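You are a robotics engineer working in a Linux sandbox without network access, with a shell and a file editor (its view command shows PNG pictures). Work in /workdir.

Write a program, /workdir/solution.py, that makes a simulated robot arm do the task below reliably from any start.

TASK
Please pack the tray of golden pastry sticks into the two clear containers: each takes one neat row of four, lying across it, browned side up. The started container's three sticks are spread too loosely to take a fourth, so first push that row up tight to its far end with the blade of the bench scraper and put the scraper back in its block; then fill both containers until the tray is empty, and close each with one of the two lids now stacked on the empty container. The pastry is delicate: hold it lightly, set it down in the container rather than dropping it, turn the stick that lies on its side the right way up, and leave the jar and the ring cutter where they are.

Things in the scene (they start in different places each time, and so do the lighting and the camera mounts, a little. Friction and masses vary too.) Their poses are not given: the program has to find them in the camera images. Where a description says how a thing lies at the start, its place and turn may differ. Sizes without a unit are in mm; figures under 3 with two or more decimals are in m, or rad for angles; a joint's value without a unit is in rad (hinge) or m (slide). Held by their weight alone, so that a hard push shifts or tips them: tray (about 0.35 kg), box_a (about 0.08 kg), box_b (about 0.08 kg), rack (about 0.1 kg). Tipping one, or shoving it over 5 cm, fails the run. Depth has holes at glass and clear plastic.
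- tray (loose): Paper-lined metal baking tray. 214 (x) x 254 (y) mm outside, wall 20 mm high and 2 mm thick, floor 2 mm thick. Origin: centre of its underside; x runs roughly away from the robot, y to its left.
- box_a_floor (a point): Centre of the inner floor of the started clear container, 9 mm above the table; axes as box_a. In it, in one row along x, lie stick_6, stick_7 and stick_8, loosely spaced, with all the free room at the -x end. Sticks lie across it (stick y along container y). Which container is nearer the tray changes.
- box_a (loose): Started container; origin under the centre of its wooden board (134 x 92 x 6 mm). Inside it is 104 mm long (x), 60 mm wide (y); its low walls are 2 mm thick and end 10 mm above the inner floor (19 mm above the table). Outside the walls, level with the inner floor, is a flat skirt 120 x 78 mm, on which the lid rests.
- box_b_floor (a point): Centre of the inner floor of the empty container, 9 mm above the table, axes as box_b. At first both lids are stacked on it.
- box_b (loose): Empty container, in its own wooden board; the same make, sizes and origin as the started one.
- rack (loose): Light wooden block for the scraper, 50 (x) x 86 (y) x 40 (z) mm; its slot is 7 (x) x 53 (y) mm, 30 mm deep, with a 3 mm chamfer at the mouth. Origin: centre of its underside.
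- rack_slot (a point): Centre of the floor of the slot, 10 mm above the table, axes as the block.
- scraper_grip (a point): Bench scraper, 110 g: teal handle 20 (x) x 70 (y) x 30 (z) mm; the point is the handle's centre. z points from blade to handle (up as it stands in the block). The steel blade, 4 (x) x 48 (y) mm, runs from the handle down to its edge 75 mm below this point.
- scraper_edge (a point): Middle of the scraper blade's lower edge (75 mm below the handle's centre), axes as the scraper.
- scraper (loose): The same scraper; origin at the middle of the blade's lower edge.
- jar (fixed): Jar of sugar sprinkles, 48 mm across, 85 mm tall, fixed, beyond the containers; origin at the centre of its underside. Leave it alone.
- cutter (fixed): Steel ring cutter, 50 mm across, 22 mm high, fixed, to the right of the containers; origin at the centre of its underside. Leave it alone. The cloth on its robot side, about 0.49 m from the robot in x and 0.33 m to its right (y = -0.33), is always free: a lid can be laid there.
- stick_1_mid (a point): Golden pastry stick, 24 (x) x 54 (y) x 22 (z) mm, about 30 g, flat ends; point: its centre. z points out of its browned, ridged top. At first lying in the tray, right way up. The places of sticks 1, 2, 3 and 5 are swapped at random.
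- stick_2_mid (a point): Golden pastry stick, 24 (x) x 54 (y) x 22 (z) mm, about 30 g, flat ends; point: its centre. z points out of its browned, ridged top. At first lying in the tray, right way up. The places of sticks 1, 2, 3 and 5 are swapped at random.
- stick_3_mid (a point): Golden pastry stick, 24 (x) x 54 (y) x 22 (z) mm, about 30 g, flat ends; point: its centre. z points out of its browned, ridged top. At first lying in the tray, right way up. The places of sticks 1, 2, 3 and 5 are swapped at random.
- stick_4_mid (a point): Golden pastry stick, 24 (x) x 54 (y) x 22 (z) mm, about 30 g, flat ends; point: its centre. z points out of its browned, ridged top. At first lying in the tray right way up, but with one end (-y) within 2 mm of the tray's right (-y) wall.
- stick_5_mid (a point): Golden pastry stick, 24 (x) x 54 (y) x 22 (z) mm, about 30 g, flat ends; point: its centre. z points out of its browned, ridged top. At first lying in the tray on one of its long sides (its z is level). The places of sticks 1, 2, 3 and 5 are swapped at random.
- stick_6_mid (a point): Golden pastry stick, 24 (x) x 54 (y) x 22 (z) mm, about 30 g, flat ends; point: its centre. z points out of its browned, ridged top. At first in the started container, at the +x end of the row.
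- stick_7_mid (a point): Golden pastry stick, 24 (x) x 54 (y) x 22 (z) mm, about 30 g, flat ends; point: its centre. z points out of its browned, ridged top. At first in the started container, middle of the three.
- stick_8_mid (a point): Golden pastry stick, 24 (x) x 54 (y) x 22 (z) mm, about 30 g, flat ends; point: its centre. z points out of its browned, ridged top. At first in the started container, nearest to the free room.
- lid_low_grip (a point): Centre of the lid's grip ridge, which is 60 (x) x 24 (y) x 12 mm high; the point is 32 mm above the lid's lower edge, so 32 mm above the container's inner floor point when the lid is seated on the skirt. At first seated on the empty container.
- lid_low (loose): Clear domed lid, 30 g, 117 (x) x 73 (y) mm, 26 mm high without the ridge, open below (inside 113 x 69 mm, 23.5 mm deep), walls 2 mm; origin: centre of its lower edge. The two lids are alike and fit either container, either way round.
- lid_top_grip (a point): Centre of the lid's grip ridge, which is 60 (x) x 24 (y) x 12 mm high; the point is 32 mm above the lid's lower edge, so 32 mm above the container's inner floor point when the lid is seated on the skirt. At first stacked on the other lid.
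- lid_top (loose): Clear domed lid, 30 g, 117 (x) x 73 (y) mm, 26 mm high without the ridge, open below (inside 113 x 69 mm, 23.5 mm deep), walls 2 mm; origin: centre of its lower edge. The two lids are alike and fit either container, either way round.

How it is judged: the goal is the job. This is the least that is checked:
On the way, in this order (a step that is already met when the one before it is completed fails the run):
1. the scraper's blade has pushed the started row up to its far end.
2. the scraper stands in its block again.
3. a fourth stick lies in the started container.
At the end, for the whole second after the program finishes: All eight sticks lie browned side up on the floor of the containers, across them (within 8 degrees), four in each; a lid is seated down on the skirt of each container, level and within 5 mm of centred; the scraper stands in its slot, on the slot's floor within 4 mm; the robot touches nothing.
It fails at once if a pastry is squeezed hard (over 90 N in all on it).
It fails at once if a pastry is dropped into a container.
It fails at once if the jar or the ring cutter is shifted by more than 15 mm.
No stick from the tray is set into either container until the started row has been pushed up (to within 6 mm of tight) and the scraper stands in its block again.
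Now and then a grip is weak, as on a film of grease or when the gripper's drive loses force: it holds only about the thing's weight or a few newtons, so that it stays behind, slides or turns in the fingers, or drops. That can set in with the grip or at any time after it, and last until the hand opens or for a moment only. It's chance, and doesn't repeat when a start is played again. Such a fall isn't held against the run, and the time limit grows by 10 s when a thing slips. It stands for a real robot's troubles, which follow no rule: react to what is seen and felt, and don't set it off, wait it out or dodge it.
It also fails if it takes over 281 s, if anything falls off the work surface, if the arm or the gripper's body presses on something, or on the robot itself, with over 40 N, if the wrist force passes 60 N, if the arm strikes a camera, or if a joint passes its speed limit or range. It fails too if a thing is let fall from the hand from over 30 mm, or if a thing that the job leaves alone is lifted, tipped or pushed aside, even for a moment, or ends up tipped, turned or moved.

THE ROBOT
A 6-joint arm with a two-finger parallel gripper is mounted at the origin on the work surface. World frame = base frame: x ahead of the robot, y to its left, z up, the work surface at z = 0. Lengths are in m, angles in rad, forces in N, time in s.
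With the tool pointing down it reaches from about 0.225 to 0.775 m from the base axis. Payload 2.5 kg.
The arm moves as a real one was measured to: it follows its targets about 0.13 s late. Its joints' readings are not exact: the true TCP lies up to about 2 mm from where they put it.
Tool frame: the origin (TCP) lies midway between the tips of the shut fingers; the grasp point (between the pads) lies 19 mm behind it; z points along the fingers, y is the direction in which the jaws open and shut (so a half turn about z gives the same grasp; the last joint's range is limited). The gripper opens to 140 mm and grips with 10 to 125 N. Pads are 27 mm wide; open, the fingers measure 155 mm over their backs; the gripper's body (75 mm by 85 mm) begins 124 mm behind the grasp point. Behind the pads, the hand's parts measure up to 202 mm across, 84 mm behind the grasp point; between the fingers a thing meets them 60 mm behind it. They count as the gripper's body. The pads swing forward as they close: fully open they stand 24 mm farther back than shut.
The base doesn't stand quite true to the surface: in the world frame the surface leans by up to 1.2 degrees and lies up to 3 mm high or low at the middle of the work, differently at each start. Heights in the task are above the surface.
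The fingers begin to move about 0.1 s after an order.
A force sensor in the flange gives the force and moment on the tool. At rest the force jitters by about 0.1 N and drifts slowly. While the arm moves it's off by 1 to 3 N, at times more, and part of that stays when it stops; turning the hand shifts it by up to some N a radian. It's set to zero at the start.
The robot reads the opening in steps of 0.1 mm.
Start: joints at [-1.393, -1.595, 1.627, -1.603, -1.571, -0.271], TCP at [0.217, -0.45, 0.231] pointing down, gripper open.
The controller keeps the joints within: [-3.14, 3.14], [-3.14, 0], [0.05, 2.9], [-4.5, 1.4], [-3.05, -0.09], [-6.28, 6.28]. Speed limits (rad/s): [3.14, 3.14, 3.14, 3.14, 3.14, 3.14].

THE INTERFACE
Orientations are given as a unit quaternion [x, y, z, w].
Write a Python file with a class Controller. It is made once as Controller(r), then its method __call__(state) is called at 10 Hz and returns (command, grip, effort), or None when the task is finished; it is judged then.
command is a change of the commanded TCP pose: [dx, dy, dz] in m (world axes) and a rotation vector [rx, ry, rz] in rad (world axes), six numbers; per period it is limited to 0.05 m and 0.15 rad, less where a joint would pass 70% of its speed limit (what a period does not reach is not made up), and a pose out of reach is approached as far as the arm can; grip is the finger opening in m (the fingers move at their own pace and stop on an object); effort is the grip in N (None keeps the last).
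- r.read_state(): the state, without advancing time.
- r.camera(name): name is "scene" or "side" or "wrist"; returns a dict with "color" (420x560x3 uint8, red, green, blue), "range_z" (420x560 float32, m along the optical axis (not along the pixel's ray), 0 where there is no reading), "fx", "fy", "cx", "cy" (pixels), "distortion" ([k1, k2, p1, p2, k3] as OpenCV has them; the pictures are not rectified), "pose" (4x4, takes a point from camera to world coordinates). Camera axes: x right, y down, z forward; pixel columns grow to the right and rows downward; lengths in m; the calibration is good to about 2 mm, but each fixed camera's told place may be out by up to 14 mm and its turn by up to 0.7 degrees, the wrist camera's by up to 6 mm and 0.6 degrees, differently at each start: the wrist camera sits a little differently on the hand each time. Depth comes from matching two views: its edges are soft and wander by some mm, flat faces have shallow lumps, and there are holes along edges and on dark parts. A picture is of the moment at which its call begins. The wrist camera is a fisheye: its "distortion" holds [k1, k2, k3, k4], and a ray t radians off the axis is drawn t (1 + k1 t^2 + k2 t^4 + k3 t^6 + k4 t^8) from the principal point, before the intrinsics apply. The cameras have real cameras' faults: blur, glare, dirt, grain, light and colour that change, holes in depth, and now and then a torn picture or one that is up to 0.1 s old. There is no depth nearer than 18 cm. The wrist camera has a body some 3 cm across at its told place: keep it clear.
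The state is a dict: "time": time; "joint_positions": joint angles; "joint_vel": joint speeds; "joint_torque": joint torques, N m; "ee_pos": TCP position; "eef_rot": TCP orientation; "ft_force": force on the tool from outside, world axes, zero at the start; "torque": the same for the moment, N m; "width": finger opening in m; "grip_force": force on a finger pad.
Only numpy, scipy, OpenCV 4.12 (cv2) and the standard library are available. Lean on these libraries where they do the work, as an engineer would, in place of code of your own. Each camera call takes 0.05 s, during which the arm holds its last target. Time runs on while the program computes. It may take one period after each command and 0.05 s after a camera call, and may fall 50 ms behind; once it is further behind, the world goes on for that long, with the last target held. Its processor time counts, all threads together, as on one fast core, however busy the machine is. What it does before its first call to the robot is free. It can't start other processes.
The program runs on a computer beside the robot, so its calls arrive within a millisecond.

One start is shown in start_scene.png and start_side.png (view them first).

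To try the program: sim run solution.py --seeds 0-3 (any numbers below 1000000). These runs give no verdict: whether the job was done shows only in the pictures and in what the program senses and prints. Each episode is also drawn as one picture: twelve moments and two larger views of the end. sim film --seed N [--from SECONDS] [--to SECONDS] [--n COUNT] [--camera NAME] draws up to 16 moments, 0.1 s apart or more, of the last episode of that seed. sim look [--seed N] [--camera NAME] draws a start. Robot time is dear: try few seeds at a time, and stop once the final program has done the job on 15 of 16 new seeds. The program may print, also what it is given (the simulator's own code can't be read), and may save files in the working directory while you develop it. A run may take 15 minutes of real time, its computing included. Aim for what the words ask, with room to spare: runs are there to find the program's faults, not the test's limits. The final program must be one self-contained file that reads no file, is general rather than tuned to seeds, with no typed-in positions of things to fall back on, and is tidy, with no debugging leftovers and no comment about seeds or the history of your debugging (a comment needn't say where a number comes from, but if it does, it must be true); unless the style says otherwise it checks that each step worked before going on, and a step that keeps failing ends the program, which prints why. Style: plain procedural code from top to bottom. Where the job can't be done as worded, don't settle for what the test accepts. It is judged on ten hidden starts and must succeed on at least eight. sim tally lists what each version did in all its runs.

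View /workdir/start_scene.png

View /workdir/start_side.png

```bash
cd /workdir; ls -la; sim --help; sim run --help; sim look --help; sim film --help; nproc; python3 -c "import sys,scipy,cv2,numpy;print(sys.version,scipy.__version__,cv2.__version__,numpy.__version__)"
```

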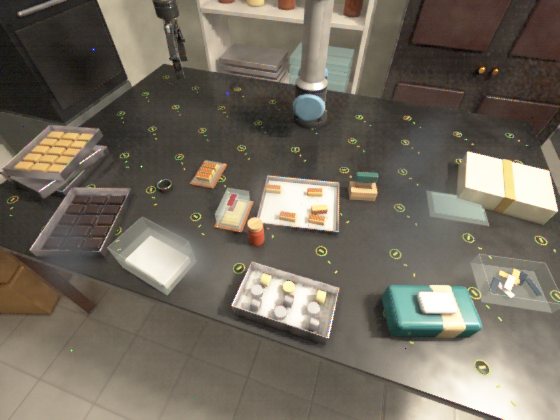

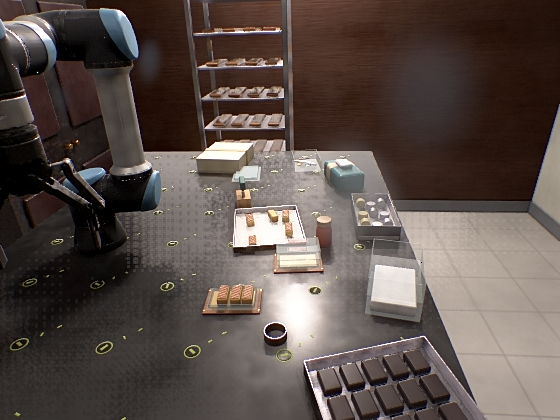

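```text
total 696
drwxr-xr-x  3 agent agent   4096 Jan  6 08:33 .
drwxr-xr-x 23 root  root    4096 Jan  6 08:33 ..
drwxr-xr-x  2 agent agent   4096 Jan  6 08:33 pics
-rw-r--r--  1 agent agent 337696 Jan  1  1970 start_scene.png
-rw-r--r--  1 agent agent 356510 Jan  1  1970 start_side.png
usage: sim [-h] {run,look,film,tally} ...

positional arguments:
  {run,look,film,tally}

options:
  -h, --help            show this help message and exit
usage: sim run [-h] [--seeds SEEDS] [--film] program

positional arguments:
  program

options:
  -h, --help     show this help message and exit
  --seeds SEEDS
  --film
usage: sim look [-h] [--seed SEED] [--camera CAMERA]

options:
  -h, --help       show this help message and exit
  --seed SEED
  --camera CAMERA
usage: sim film [-h] [--seed SEED] [--from START] [--to STOP] [--n N]
                [--camera CAMERA]

options:
  -h, --help       show this help message and exit
  --seed SEED
  --from START
  --to STOP
  --n N
  --camera CAMERA
4
3.13.15 (main, Aug  5 2026, 12:25:43) [GCC 15.3.0] 1.16.1 4.12.0 2.3.5
```

```bash
cd /workdir; mkdir -p dev data; cat > dev/probe.py <<'E'
import numpy as np, pickle, time
from scipy.spatial.transform import Rotation as R
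np.set_printoptions(precision=4,suppress=True)
class Controller:
    def __init__(s,r):
        s.r=r; s.g=s.run(); s.log=[]
    def __call__(s,st):
        s.st=st
        return next(s.g,None)
    def run(s):
        r=s.r
        st=r.read_state(); print(st)
        D={}
        for n in ['scene','side','wrist']:
            c=r.camera(n); D[n]=c
            print(n,{k:v for k,v in c.items() if k not in('color','range_z')})
        T=np.eye(4); T[:3,:3]=R.from_quat(st['eef_rot']).as_matrix(); T[:3,3]=st['ee_pos']
        print(T); print(np.linalg.inv(T)@D['wrist']['pose'])
        p=np.array(st['ee_pos']); q=R.from_quat(st['eef_rot'])
        for i,(goal,yaw) in enumerate([([.45,-.2,.25],0),([.45,-.2,.12],0),([.45,0.0,.25],0),([.45,0.05,.12],0),([.45,0.2,.2],0)]):
            goal=np.array(goal)
            while np.linalg.norm(goal-p)>1e-6:
                d=goal-p; n=np.linalg.norm(d); d=d*min(1,.02/n); p=p+d
                yield np.r_[d,0,0,0],.14,None
            for k in range(8):
                yield np.zeros(6),.14,None
                print(s.st['time'],s.st['ee_pos']-p,s.st['ft_force'])
            D['w%d'%i]=r.camera('wrist'); D['s%d'%i]=r.read_state()
        pickle.dump(D,open('/workdir/data/probe_%d.pkl'%(time.time()*1000),'wb'))
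E
sim run dev/probe.py --seeds 0; ls data pics
```

```text
seed 0: ran (11.0 s)
  peaks (forces smoothed over 0.04 s; joint_speed as a share of its limit): {'wrist_N': 1.85, 'joint_speed': 0.17}
  printed:
    {'time': 0.0, 'joint_positions': array([-1.3933, -1.5945,  1.6272, -1.6035, -1.5708, -0.2713]), 'joint_vel': array([ 0.0003, -0.0005, -0.0012, -0.0005, -0.0016,  0.0001]), 'joint_torque': array([ -0.185 , -22.1268, -23.7239,  -2.6782,  -0.0078,   0.0106]), 'ee_pos': array([ 0.2169, -0.4505,  0.2312]), 'eef_rot': array([ 0.8467, -0.532 , -0.    , -0.    ]), 'ft_force': array([0., 0., 0.]), 'torque': array([-0.    , -0.0005,  0.0003]), 'grip_force': 0.0, 'width': 0.14006}
    scene {'fx': 294.62222222222226, 'fy': 294.62222222222226, 'cx': 279.5, 'cy': 209.5, 'distortion': array([ 0.003 , -0.0001,  0.    ,  0.    ,  0.    ]), 'pose': array([[-0.3324,  0.7282, -0.5993,  1.1334],
           [ 0.9428,  0.2724, -0.1919,  0.2386],
           [ 0.0235, -0.6289, -0.7772,  0.7876],
           [ 0.    ,  0.    ,  0.    ,  1.    ]])}
    side {'fx': 377.475, 'fy': 377.06666666666666, 'cx': 287.94083333333333, 'cy': 210.02499999999998, 'distortion': array([-0.0546,  0.0641,  0.0003, -0.    , -0.0207]), 'pose': array([[ 0.9979,  0.0314, -0.0567,  0.6688],
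           [ 0.0647, -0.4343,  0.8984, -0.9732],
           [ 0.0036, -0.9002, -0.4354,  0.5765],
           [ 0.    ,  0.    ,  0.    ,  1.    ]])}
    wrist {'fx': 261.604, 'fy': 261.688, 'cx': 279.8815, 'cy': 203.368, 'distortion': array([-0.0225, -0.0009,  0.0005, -0.0008]), 'pose': array([[-0.9015, -0.419 , -0.1086,  0.2306],
           [-0.4328,  0.8731,  0.2245, -0.5361],
           [ 0.0007,  0.2493, -0.9684,  0.4537],
           [ 0.    ,  0.    ,  0.    ,  1.    ]])}
    [[ 0.4339 -0.901  -0.      0.2169]
     [-0.901  -0.4339  0.     -0.4505]
     [-0.      0.     -1.      0.2312]
     [ 0.      0.      0.      1.    ]]
    [[-0.0012 -0.9684 -0.2493  0.0831]
     [ 1.     -0.0013  0.0004  0.0249]
     [-0.0007 -0.2493  0.9684 -0.2225]
     [ 0.      0.      0.      1.    ]]
    2.05 [-0.0013 -0.0014 -0.0001] [ 0.6836  0.5219 -0.5485]
    2.15 [-0.0003 -0.0003 -0.    ] [-0.474   0.4531 -1.0871]
    2.25 [-0. -0. -0.] [-0.6867  0.3669 -0.8109]
    2.35 [-0. -0. -0.] [-0.5328  0.0102 -0.405 ]
    2.45 [ 0. -0.  0.] [-0.6957  0.3985 -0.8157]
    2.55 [-0. -0.  0.] [-0.5735  0.0947 -0.9825]
    2.65 [ 0. -0.  0.] [-0.3138  0.2772 -0.8989]
    2.75 [-0. -0. -0.] [-0.906   0.2086 -0.7031]
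    3.6 [-0.0002  0.0002  0.0037] [-0.7505  0.1732 -2.2202]
    3.7 [-0.0001  0.0001  0.0007] [-0.2774  0.0764 -0.4442]
    3.8 [-0.      0.      0.0001] [-0.1616  0.053  -0.3586]
    3.9 [-0.  0.  0.] [-0.1484 -0.2928 -0.4375]
    4.0 [-0. -0.  0.] [-0.5233  0.2326 -0.3889]
    4.1 [ 0. -0.  0.] [-0.3539 -0.1231 -0.2005]
    4.2 [ 0. -0.  0.] [-0.3144  0.1827 -0.0461]
    4.3 [0. 0. 0.] [-0.2682  0.1362 -0.0378]
    5.65 [ 0.0004 -0.0052 -0.0031] [-0.8882  1.4871  1.4035]
    5.75 [ 0.0002 -0.001  -0.0005] [ 0.2096 -0.0085  0.0635]
    5.85 [ 0.     -0.0002 -0.0001] [-0.0462  0.1406 -0.4697]
    5.95 [ 0. -0. -0.] [ 0.1993 -0.0232 -0.4615]
    6.05 [ 0.  0. -0.] [-0.0858 -0.1276 -0.2945]
    6.15 [ 0. -0.  0.] [ 0.2672 -0.0793 -0.6145]
    6.25 [ 0. -0.  0.] [-0.0655  0.1816 -0.3903]
    6.35 [ 0. -0. -0.] [ 0.0591  0.2264 -0.2249]
    7.2 [-0.0002 -0.0022  0.0057] [-0.4235  1.2137 -1.9659]
    7.3 [-0.0002 -0.0004  0.0011] [ 0.1053 -0.0827 -0.6491]
    7.4 [-0.0001 -0.0001  0.0002] [-0.0481 -0.2901  0.0227]
    7.5 [-0. -0.  0.] [ 0.1204 -0.5551 -0.1142]
    7.6 [-0. -0.  0.] [ 0.0204 -0.3458 -0.1088]
    7.7 [0. 0. 0.] [ 0.046  -0.3562 -0.0723]
    7.8 [0. 0. 0.] [ 0.3592 -0.0689 -0.2354]
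    7.9 [ 0. -0.  0.] [-0.0269 -0.0947 -0.4203]
    8.95 [ 0.0002 -0.0034 -0.0017] [-1.7076  0.2658  0.1621]
    9.05 [ 0.0001 -0.0007 -0.0003] [-0.8034 -0.55   -0.3617]
    9.15 [ 0.     -0.0001 -0.0001] [-0.4131 -0.4191 -0.3463]
    9.25 [ 0. -0. -0.] [-0.57   -0.3212 -0.1083]
    9.35 [ 0. -0.  0.] [-0.2865 -0.4862 -0.317 ]
    9.45 [ 0. -0.  0.] [-0.4057 -0.3667 -0.4107]
    9.55 [0. 0. 0.] [-0.4587 -0.3437 -0.1473]
    9.65 [ 0. -0.  0.] [-0.551  -0.6389 -0.054 ]
seed 0 drawn, picture: /workdir/pics/film_1_0.png
1 run
data:
probe_1799224526593.pkl

pics:
film_1_0.png
```

```bash
cd /workdir; cat > dev/show.py <<'E'
import pickle,sys,glob,cv2,numpy as np
D=pickle.load(open(sorted(glob.glob('data/probe*'))[-1],'rb'))
def dep(c):
    z=c['range_z']; v=z[z>0]; lo,hi=np.percentile(v,[2,90])
    im=cv2.applyColorMap(np.clip((z-lo)/(hi-lo)*255,0,255).astype(np.uint8),cv2.COLORMAP_TURBO); im[z==0]=0; return im
rows=[np.hstack([D[k]['color'][...,::-1],dep(D[k])]) for k in ['wrist','w0','w1','w2','w3','w4']]
cv2.imwrite('pics/a.png',np.vstack(rows[:3]));cv2.imwrite('pics/b.png',np.vstack(rows[3:]))
E
python3 dev/show.py
```

View /workdir/pics/a.png

View /workdir/pics/b.png

View /workdir/pics/film_1_0.png

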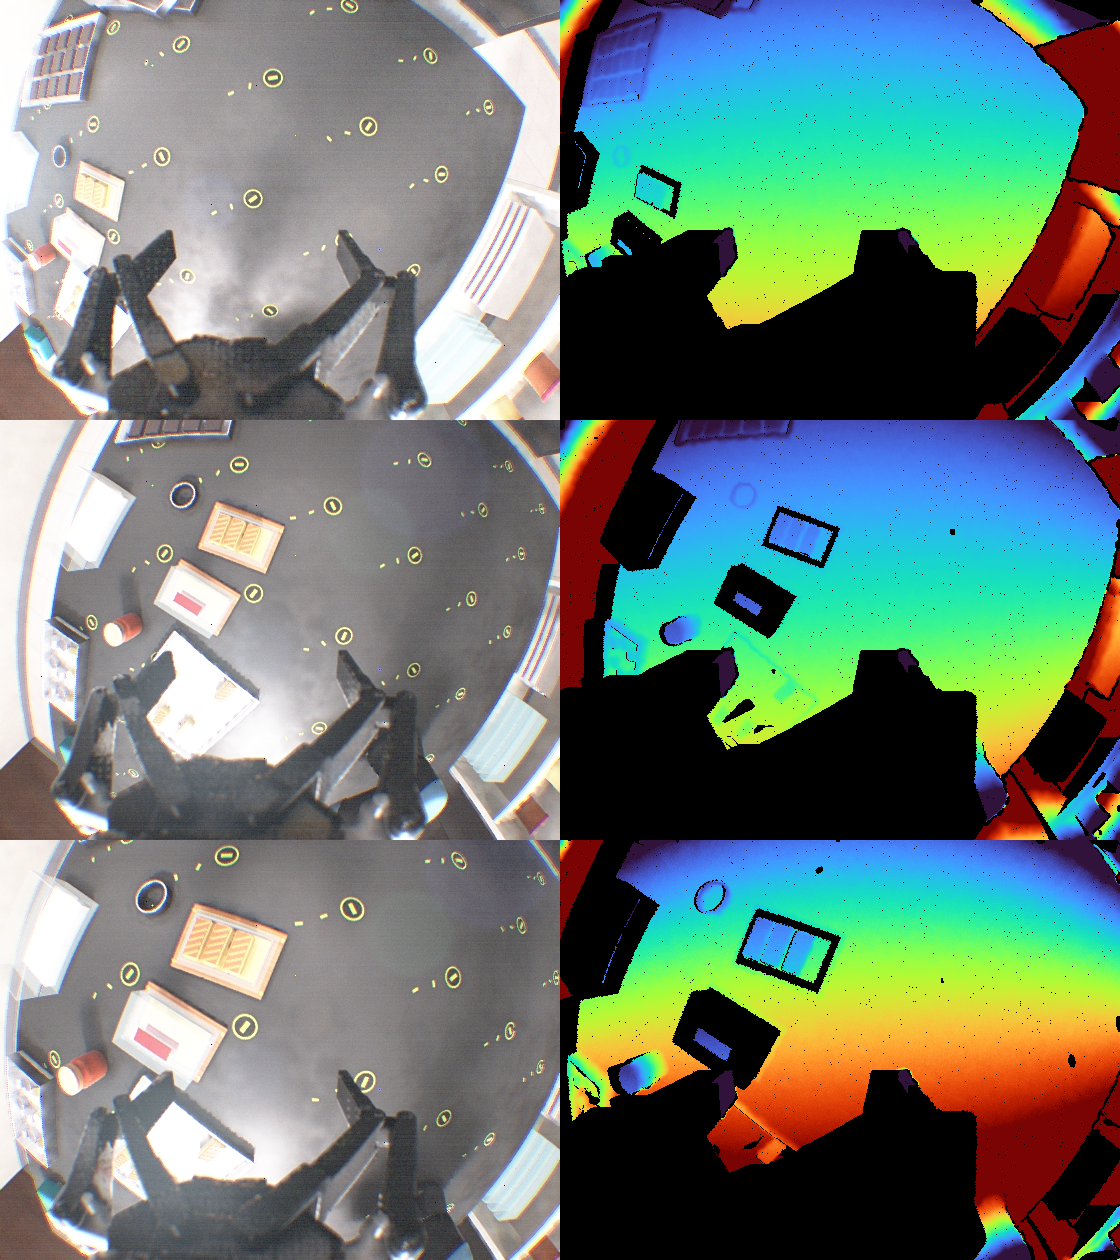

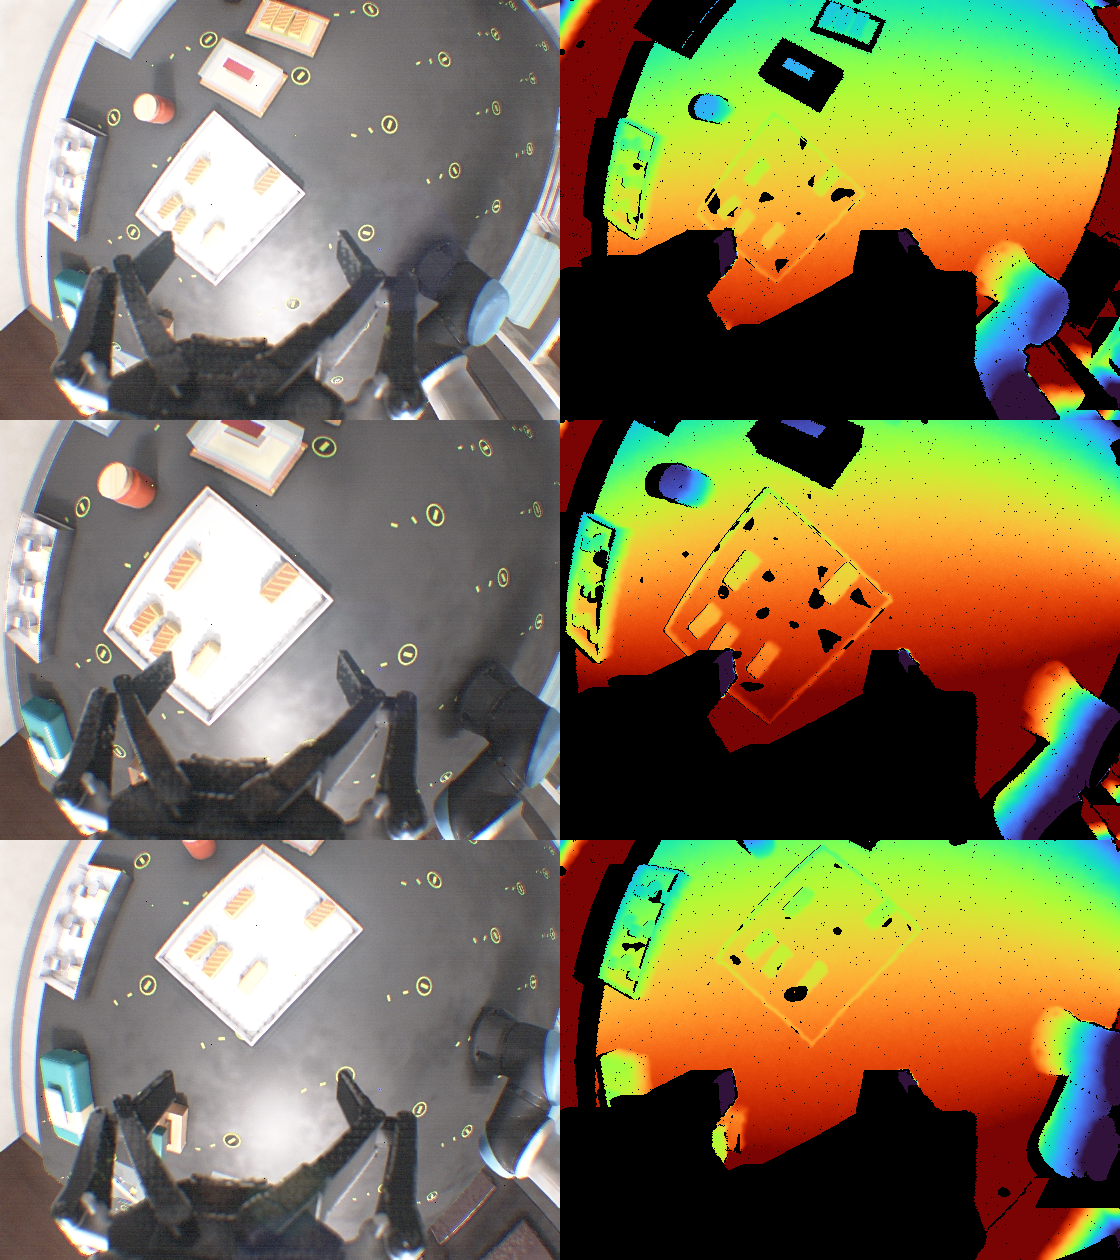

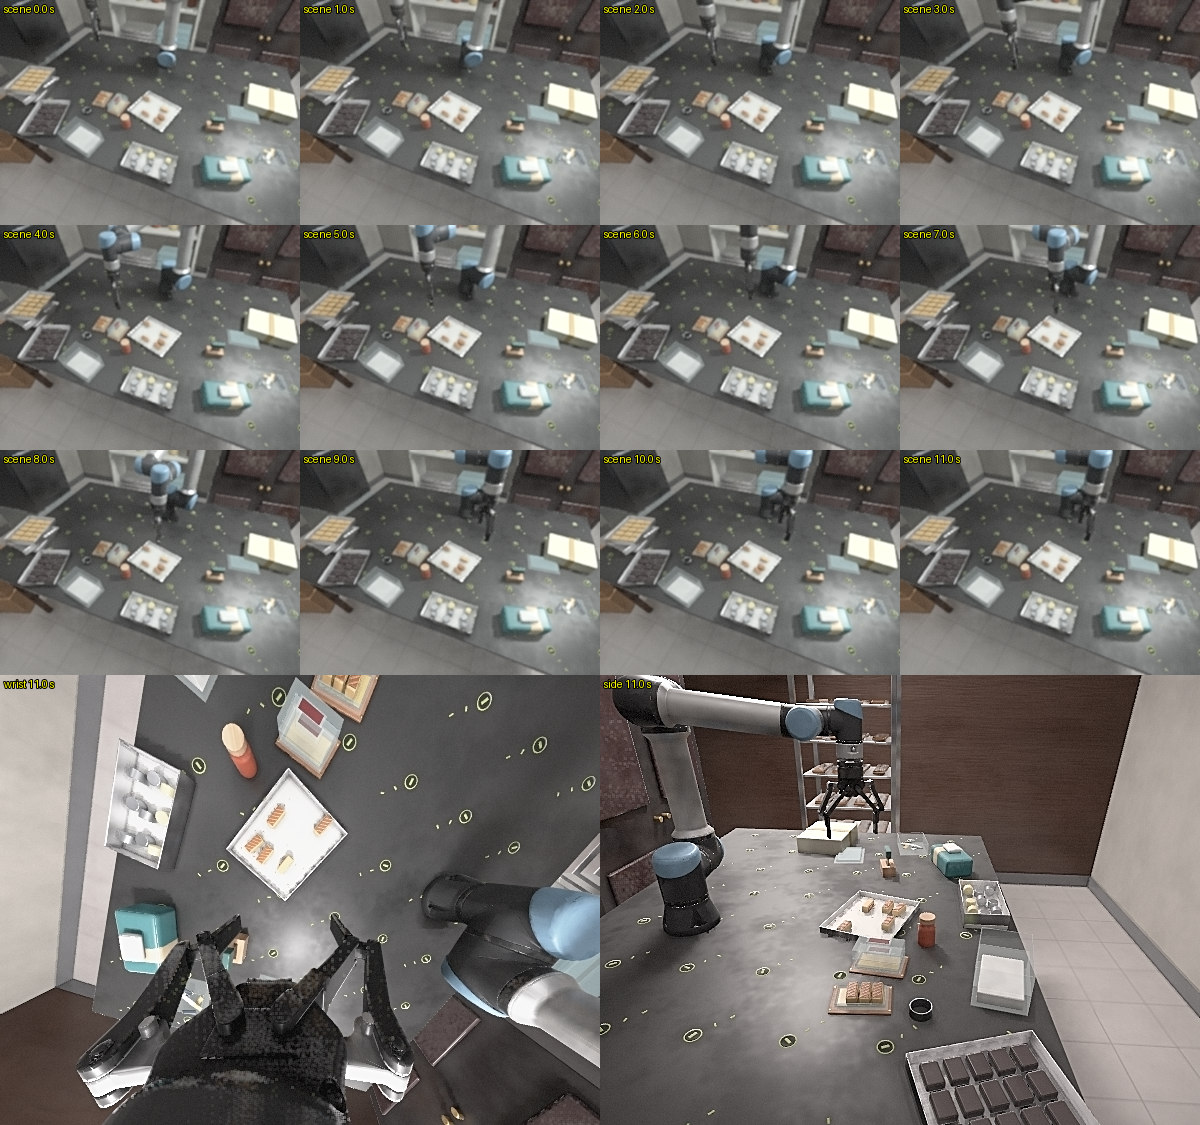

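```bash
cd /workdir; for s in 1 2 3 4 5 6; do sim look --seed $s --camera scene; done; ls pics
```

```text
picture: /workdir/pics/look_1.png
picture: /workdir/pics/look_2.png
picture: /workdir/pics/look_3.png
picture: /workdir/pics/look_4.png
picture: /workdir/pics/look_5.png
picture: /workdir/pics/look_6.png
a.png
b.png
film_1_0.png
look_1.png
look_2.png
look_3.png
look_4.png
look_5.png
look_6.png
```

```bash
cd /workdir; python3 -c "
import cv2,numpy as np
ims=[cv2.imread('pics/look_%d.png'%i) for i in range(1,7)]
print(ims[0].shape)
ims=[cv2.resize(i[100:300,120:440],None,fx=2,fy=2,interpolation=cv2.INTER_CUBIC) for i in ims]
cv2.imwrite('pics/a.png',np.vstack([np.hstack(ims[i:i+2]) for i in (0,2,4)]))"
```

View /workdir/pics/a.png

```text
(420, 560, 3)
```

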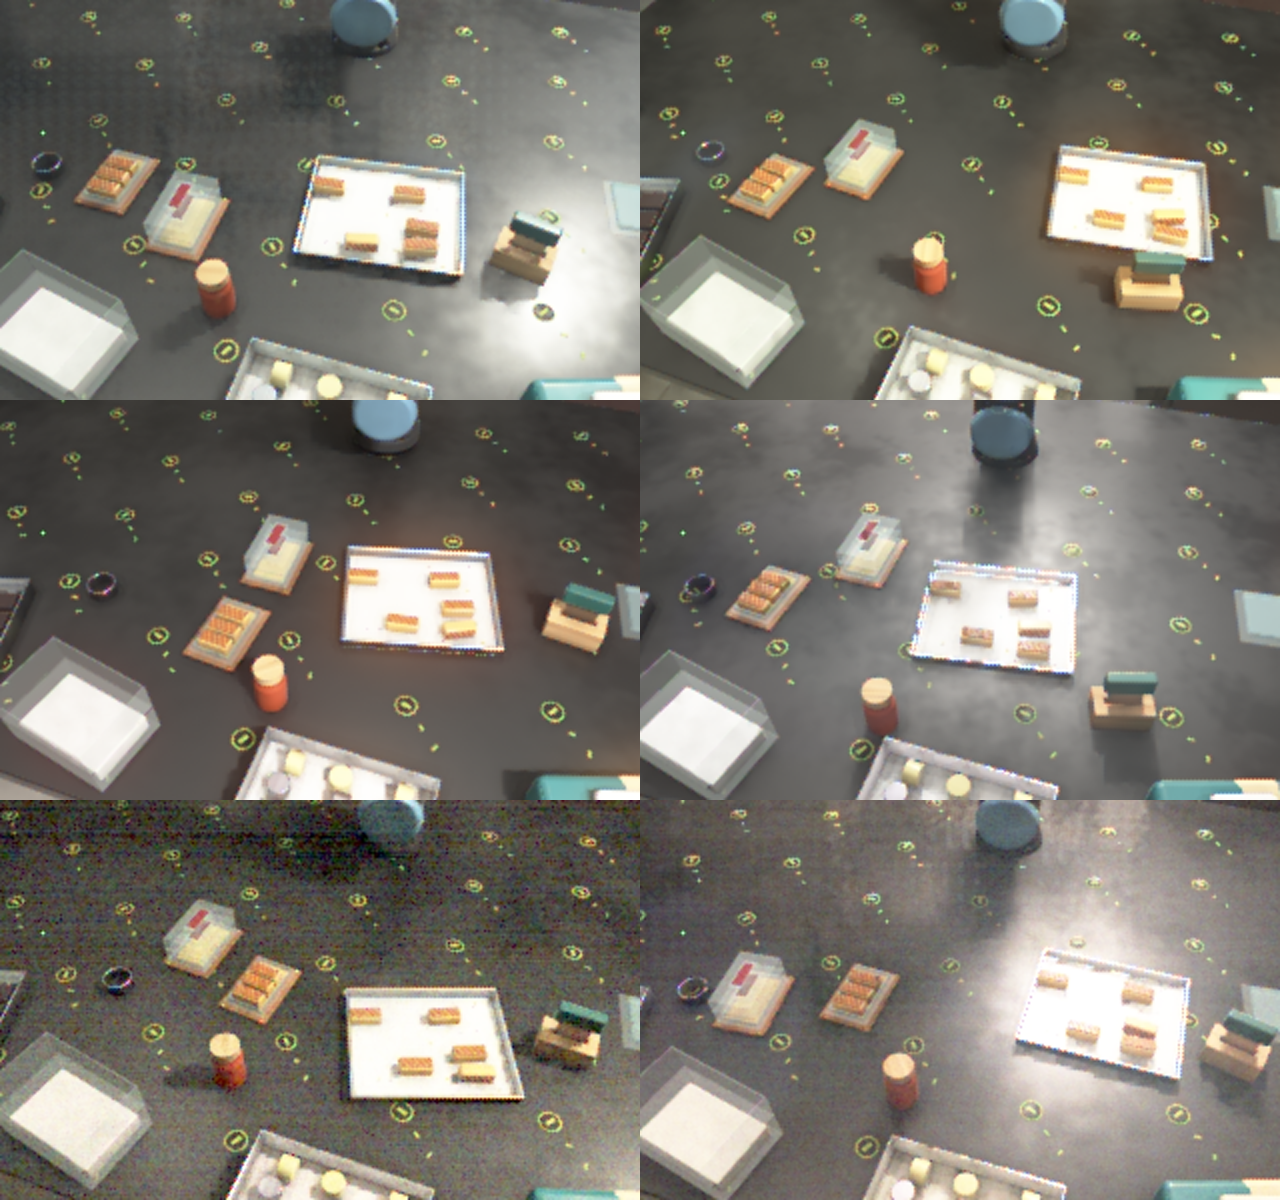

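```bash
cd /workdir; cat > dev/probe2.py <<'E'
import numpy as np, pickle, time
from scipy.spatial.transform import Rotation as R
np.set_printoptions(precision=4,suppress=True,linewidth=150)
def down(yaw,tilt=0): return R.from_euler('z',yaw,degrees=True)*R.from_euler('y',tilt,degrees=True)*R.from_euler('x',np.pi)
class Controller:
    def __init__(s,r):
        s.r=r; s.g=s.run(); s.w=.14
    def __call__(s,st):
        s.st=st
        return next(s.g,None)
    def go(s,goal,rot,v=.03,settle=5):
        goal=np.array(goal,float); d=goal-s.p; rv=(rot*s.q.inv()).as_rotvec()
        n=int(np.ceil(max(np.linalg.norm(d)/v,np.linalg.norm(rv)/.14,1)*1.5))+1
        u=np.linspace(0,1,n+1); u=np.diff(3*u*u-2*u**3)
        for k in u: yield np.r_[d*k,rv*k],s.w,10
        s.p=goal; s.q=rot
        for k in range(settle): yield np.zeros(6),s.w,10
    def snap(s,name):
        s.D.append(dict(name=name,cam=s.r.camera('wrist'),st=s.r.read_state()))
    def run(s):
        r=s.r; st=r.read_state(); s.D=[]
        s.p=np.array(st['ee_pos']); s.q=R.from_quat(st['eef_rot'])
        s.D.append(dict(name='scene',cam=r.camera('scene'),st=st)); s.D.append(dict(name='side',cam=r.camera('side'),st=st))
        s.snap('start')
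        s.w=0
        for yaw in (-90,0,90):
            yield from s.go([.5,-.15,.16],down(yaw)); s.snap('c%d'%yaw)
        yield from s.go([.5,.15,.16],down(90)); s.snap('d90')
        yield from s.go([.5,.15,.16],down(0)); s.snap('d0')
        s.w=.14
        yield from s.go([.55,.28,.12],down(0)); s.snap('rack')
        yield from s.go([.5,.05,.11],down(0)); s.snap('tray'); s.snap('tray2')
        yield from s.go([.5,-.15,.11],down(0)); s.snap('b1')
        yield from s.go([.5,-.28,.11],down(0)); s.snap('b2')
        s.w=0
        yield from s.go([.38,-.3,.11],down(0))
        yield from s.go([.38,-.3,.014],down(0)); s.snap('low')
        f0=s.st['ft_force'].copy(); out=[]
        for k in range(80):
            yield np.r_[0,0,-.0005,0,0,0],0,10
            s.p[2]-=.0005
            f=s.st['ft_force']-f0; out.append([s.p[2]*1e3,s.st['ee_pos'][2]*1e3,f[2]])
            if f[2]>4: break
        for k in range(4):
            yield np.zeros(6),0,10
            f=s.st['ft_force']-f0; out.append([s.p[2]*1e3,s.st['ee_pos'][2]*1e3,f[2]])
        print(np.array(out)[-10:].T, s.st['width'],s.st['grip_force'])
        s.snap('touch')
        yield from s.go([.38,-.3,.03],down(0))
        ws=[]
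        for k in range(14):
            yield np.zeros(6),.14,10
            ws.append(s.st['width'])
        print(np.array(ws))
        pickle.dump(s.D,open('/workdir/data/p2_%d.pkl'%(time.time()*1000),'wb'))
E
sim run dev/probe2.py --seeds 3-6; ls data
```

```text
seed 3: ran (29.45 s)
  peaks (forces smoothed over 0.04 s; joint_speed as a share of its limit): {'wrist_N': 19.31, 'joint_speed': 0.41}
  printed:
    [[-6.5    -7.     -7.5    -8.     -8.5    -9.     -9.     -9.     -9.     -9.    ]
     [-5.9186 -6.4166 -6.9187 -7.4125 -7.9178 -8.2943 -8.3785 -8.3866 -8.3855 -8.3896]
     [ 0.0285  0.2141  0.1501  0.0529  0.0132  8.7318 16.2884 17.2836 17.3699 17.5496]] -0.0 8.796353627312783
    [0.     0.0223 0.0474 0.0723 0.0973 0.1223 0.1398 0.1401 0.1401 0.1401 0.1401 0.1401 0.1401 0.1401]
seed 4: ran (26.35 s)
  peaks (forces smoothed over 0.04 s; joint_speed as a share of its limit): {'wrist_N': 16.72, 'joint_speed': 0.41}
  printed:
    [[ 9.      8.5     8.      7.5     7.      6.5     6.5     6.5     6.5     6.5   ]
     [ 9.5734  9.0812  8.5824  8.0806  7.5852  7.1442  7.0692  7.0696  7.0631  7.0649]
     [ 0.3535  0.4763  0.4491  0.1087 -0.0388  6.8774 14.5701 15.3373 15.518  15.5152]] -0.0 7.658000100636855
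    [0.     0.0223 0.0474 0.0723 0.0973 0.1223 0.1398 0.1401 0.1401 0.1401 0.1401 0.1401 0.1401 0.1401]
seed 5: ran (29.15 s)
  peaks (forces smoothed over 0.04 s; joint_speed as a share of its limit): {'wrist_N': 23.49, 'joint_speed': 0.41}
  printed:
    [[-5.     -5.5    -6.     -6.5    -7.     -7.5    -7.5    -7.5    -7.5    -7.5   ]
     [-4.4159 -4.9201 -5.421  -5.9235 -6.4234 -6.697  -6.7385 -6.7462 -6.7492 -6.7424]
     [-0.5643 -0.5954 -0.2137 -0.7203 -0.4872 12.3438 20.1298 20.9226 20.832  20.9823]] 0.0 10.675941054651048
    [0.     0.0223 0.0474 0.0723 0.0973 0.1223 0.1398 0.1401 0.1401 0.1401 0.1401 0.1401 0.1401 0.1401]
seed 6: ran (26.85 s)
  peaks (forces smoothed over 0.04 s; joint_speed as a share of its limit): {'wrist_N': 16.36, 'joint_speed': 0.41}
  printed:
    [[ 6.5     6.      5.5     5.      4.5     4.      4.      4.      4.      4.    ]
     [ 7.0791  6.5712  6.0753  5.5666  5.0717  4.623   4.5384  4.5378  4.5351  4.5357]
     [-0.2412 -0.4191 -0.3417 -0.534  -0.2605  5.8688 13.9394 15.0829 14.8635 15.0477]] -0.0 7.467313940869644
    [0.     0.0223 0.0474 0.0723 0.0973 0.1223 0.1398 0.1401 0.1401 0.1401 0.1401 0.1401 0.1401 0.1401]
seed 3 drawn, picture: /workdir/pics/film_5_3.png
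seed 4 drawn, picture: /workdir/pics/film_5_4.png
seed 5 drawn, picture: /workdir/pics/film_5_5.png
seed 6 drawn, picture: /workdir/pics/film_5_6.png
4 run
p2_1799224705567.pkl
p2_1799224706236.pkl
p2_1799224706276.pkl
p2_1799224706708.pkl
probe_1799224526593.pkl
```

```bash
cd /workdir; cat > dev/show.py <<'E'
import pickle,sys,glob,cv2,numpy as np
from scipy.spatial.transform import Rotation as R
np.set_printoptions(precision=4,suppress=True,linewidth=150)
def dep(c):
    z=c['range_z']; v=z[z>0]; lo,hi=np.percentile(v,[2,90])
    im=cv2.applyColorMap(np.clip((z-lo)/(hi-lo)*255,0,255).astype(np.uint8),cv2.COLORMAP_TURBO); im[z==0]=0; return im
rows=[];rows2=[]
for f in sorted(glob.glob('data/p2*')):
    D={d['name']:d for d in pickle.load(open(f,'rb'))}
    print(f,D['touch']['st']['ee_pos'],{k:D['c0']['cam'][k] for k in ('fx','fy','cx','cy','distortion')})
    for k in ('c-90','rack'):
        st=D[k]['st'];T=np.eye(4); T[:3,:3]=R.from_quat(st['eef_rot']).as_matrix(); T[:3,3]=st['ee_pos']
        print((np.linalg.inv(T)@D[k]['cam']['pose'])[:3].ravel())
    rows.append(np.hstack([D[k]['cam']['color'][...,::-1] for k in ('c0','rack','tray')]))
    rows2.append(np.hstack([D['b1']['cam']['color'][...,::-1],dep(D['b1']['cam']),dep(D['c0']['cam'])]))
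cv2.imwrite('pics/a.png',np.vstack(rows));cv2.imwrite('pics/b.png',np.vstack(rows2))
E
python3 dev/show.py
```

View /workdir/pics/a.png

View /workdir/pics/b.png

```text
data/p2_1799224705567.pkl [ 0.3801 -0.3002 -0.0084] {'fx': 261.604, 'fy': 261.688, 'cx': 279.8815, 'cy': 203.368, 'distortion': array([-0.0225, -0.0009,  0.0005, -0.0008])}
[-0.0012 -0.9684 -0.2493  0.0831  1.     -0.0013  0.0004  0.0248 -0.0007 -0.2493  0.9684 -0.2225]
[-0.0012 -0.9684 -0.2493  0.0831  1.     -0.0013  0.0004  0.0248 -0.0007 -0.2493  0.9684 -0.2225]
data/p2_1799224706236.pkl [ 0.3801 -0.3001  0.0045] {'fx': 261.604, 'fy': 261.688, 'cx': 279.8815, 'cy': 203.368, 'distortion': array([-0.0225, -0.0009,  0.0005, -0.0008])}
[-0.0012 -0.9684 -0.2493  0.0831  1.     -0.0013  0.0004  0.0248 -0.0007 -0.2493  0.9684 -0.2225]
[-0.0012 -0.9684 -0.2493  0.0831  1.     -0.0013  0.0004  0.0248 -0.0007 -0.2493  0.9684 -0.2225]
data/p2_1799224706276.pkl [ 0.38   -0.3001  0.0071] {'fx': 261.604, 'fy': 261.688, 'cx': 279.8815, 'cy': 203.368, 'distortion': array([-0.0225, -0.0009,  0.0005, -0.0008])}
[-0.0012 -0.9684 -0.2493  0.0831  1.     -0.0013  0.0004  0.0248 -0.0007 -0.2493  0.9684 -0.2225]
[-0.0012 -0.9684 -0.2494  0.0831  1.     -0.0013  0.0004  0.0248 -0.0007 -0.2494  0.9684 -0.2225]
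data/p2_1799224706708.pkl [ 0.3801 -0.3001 -0.0068] {'fx': 261.604, 'fy': 261.688, 'cx': 279.8815, 'cy': 203.368, 'distortion': array([-0.0225, -0.0009,  0.0005, -0.0008])}
[-0.0012 -0.9684 -0.2493  0.0831  1.     -0.0013  0.0004  0.0249 -0.0007 -0.2493  0.9684 -0.2225]
[-0.0012 -0.9684 -0.2493  0.0831  1.     -0.0013  0.0004  0.0248 -0.0007 -0.2493  0.9684 -0.2225]
```

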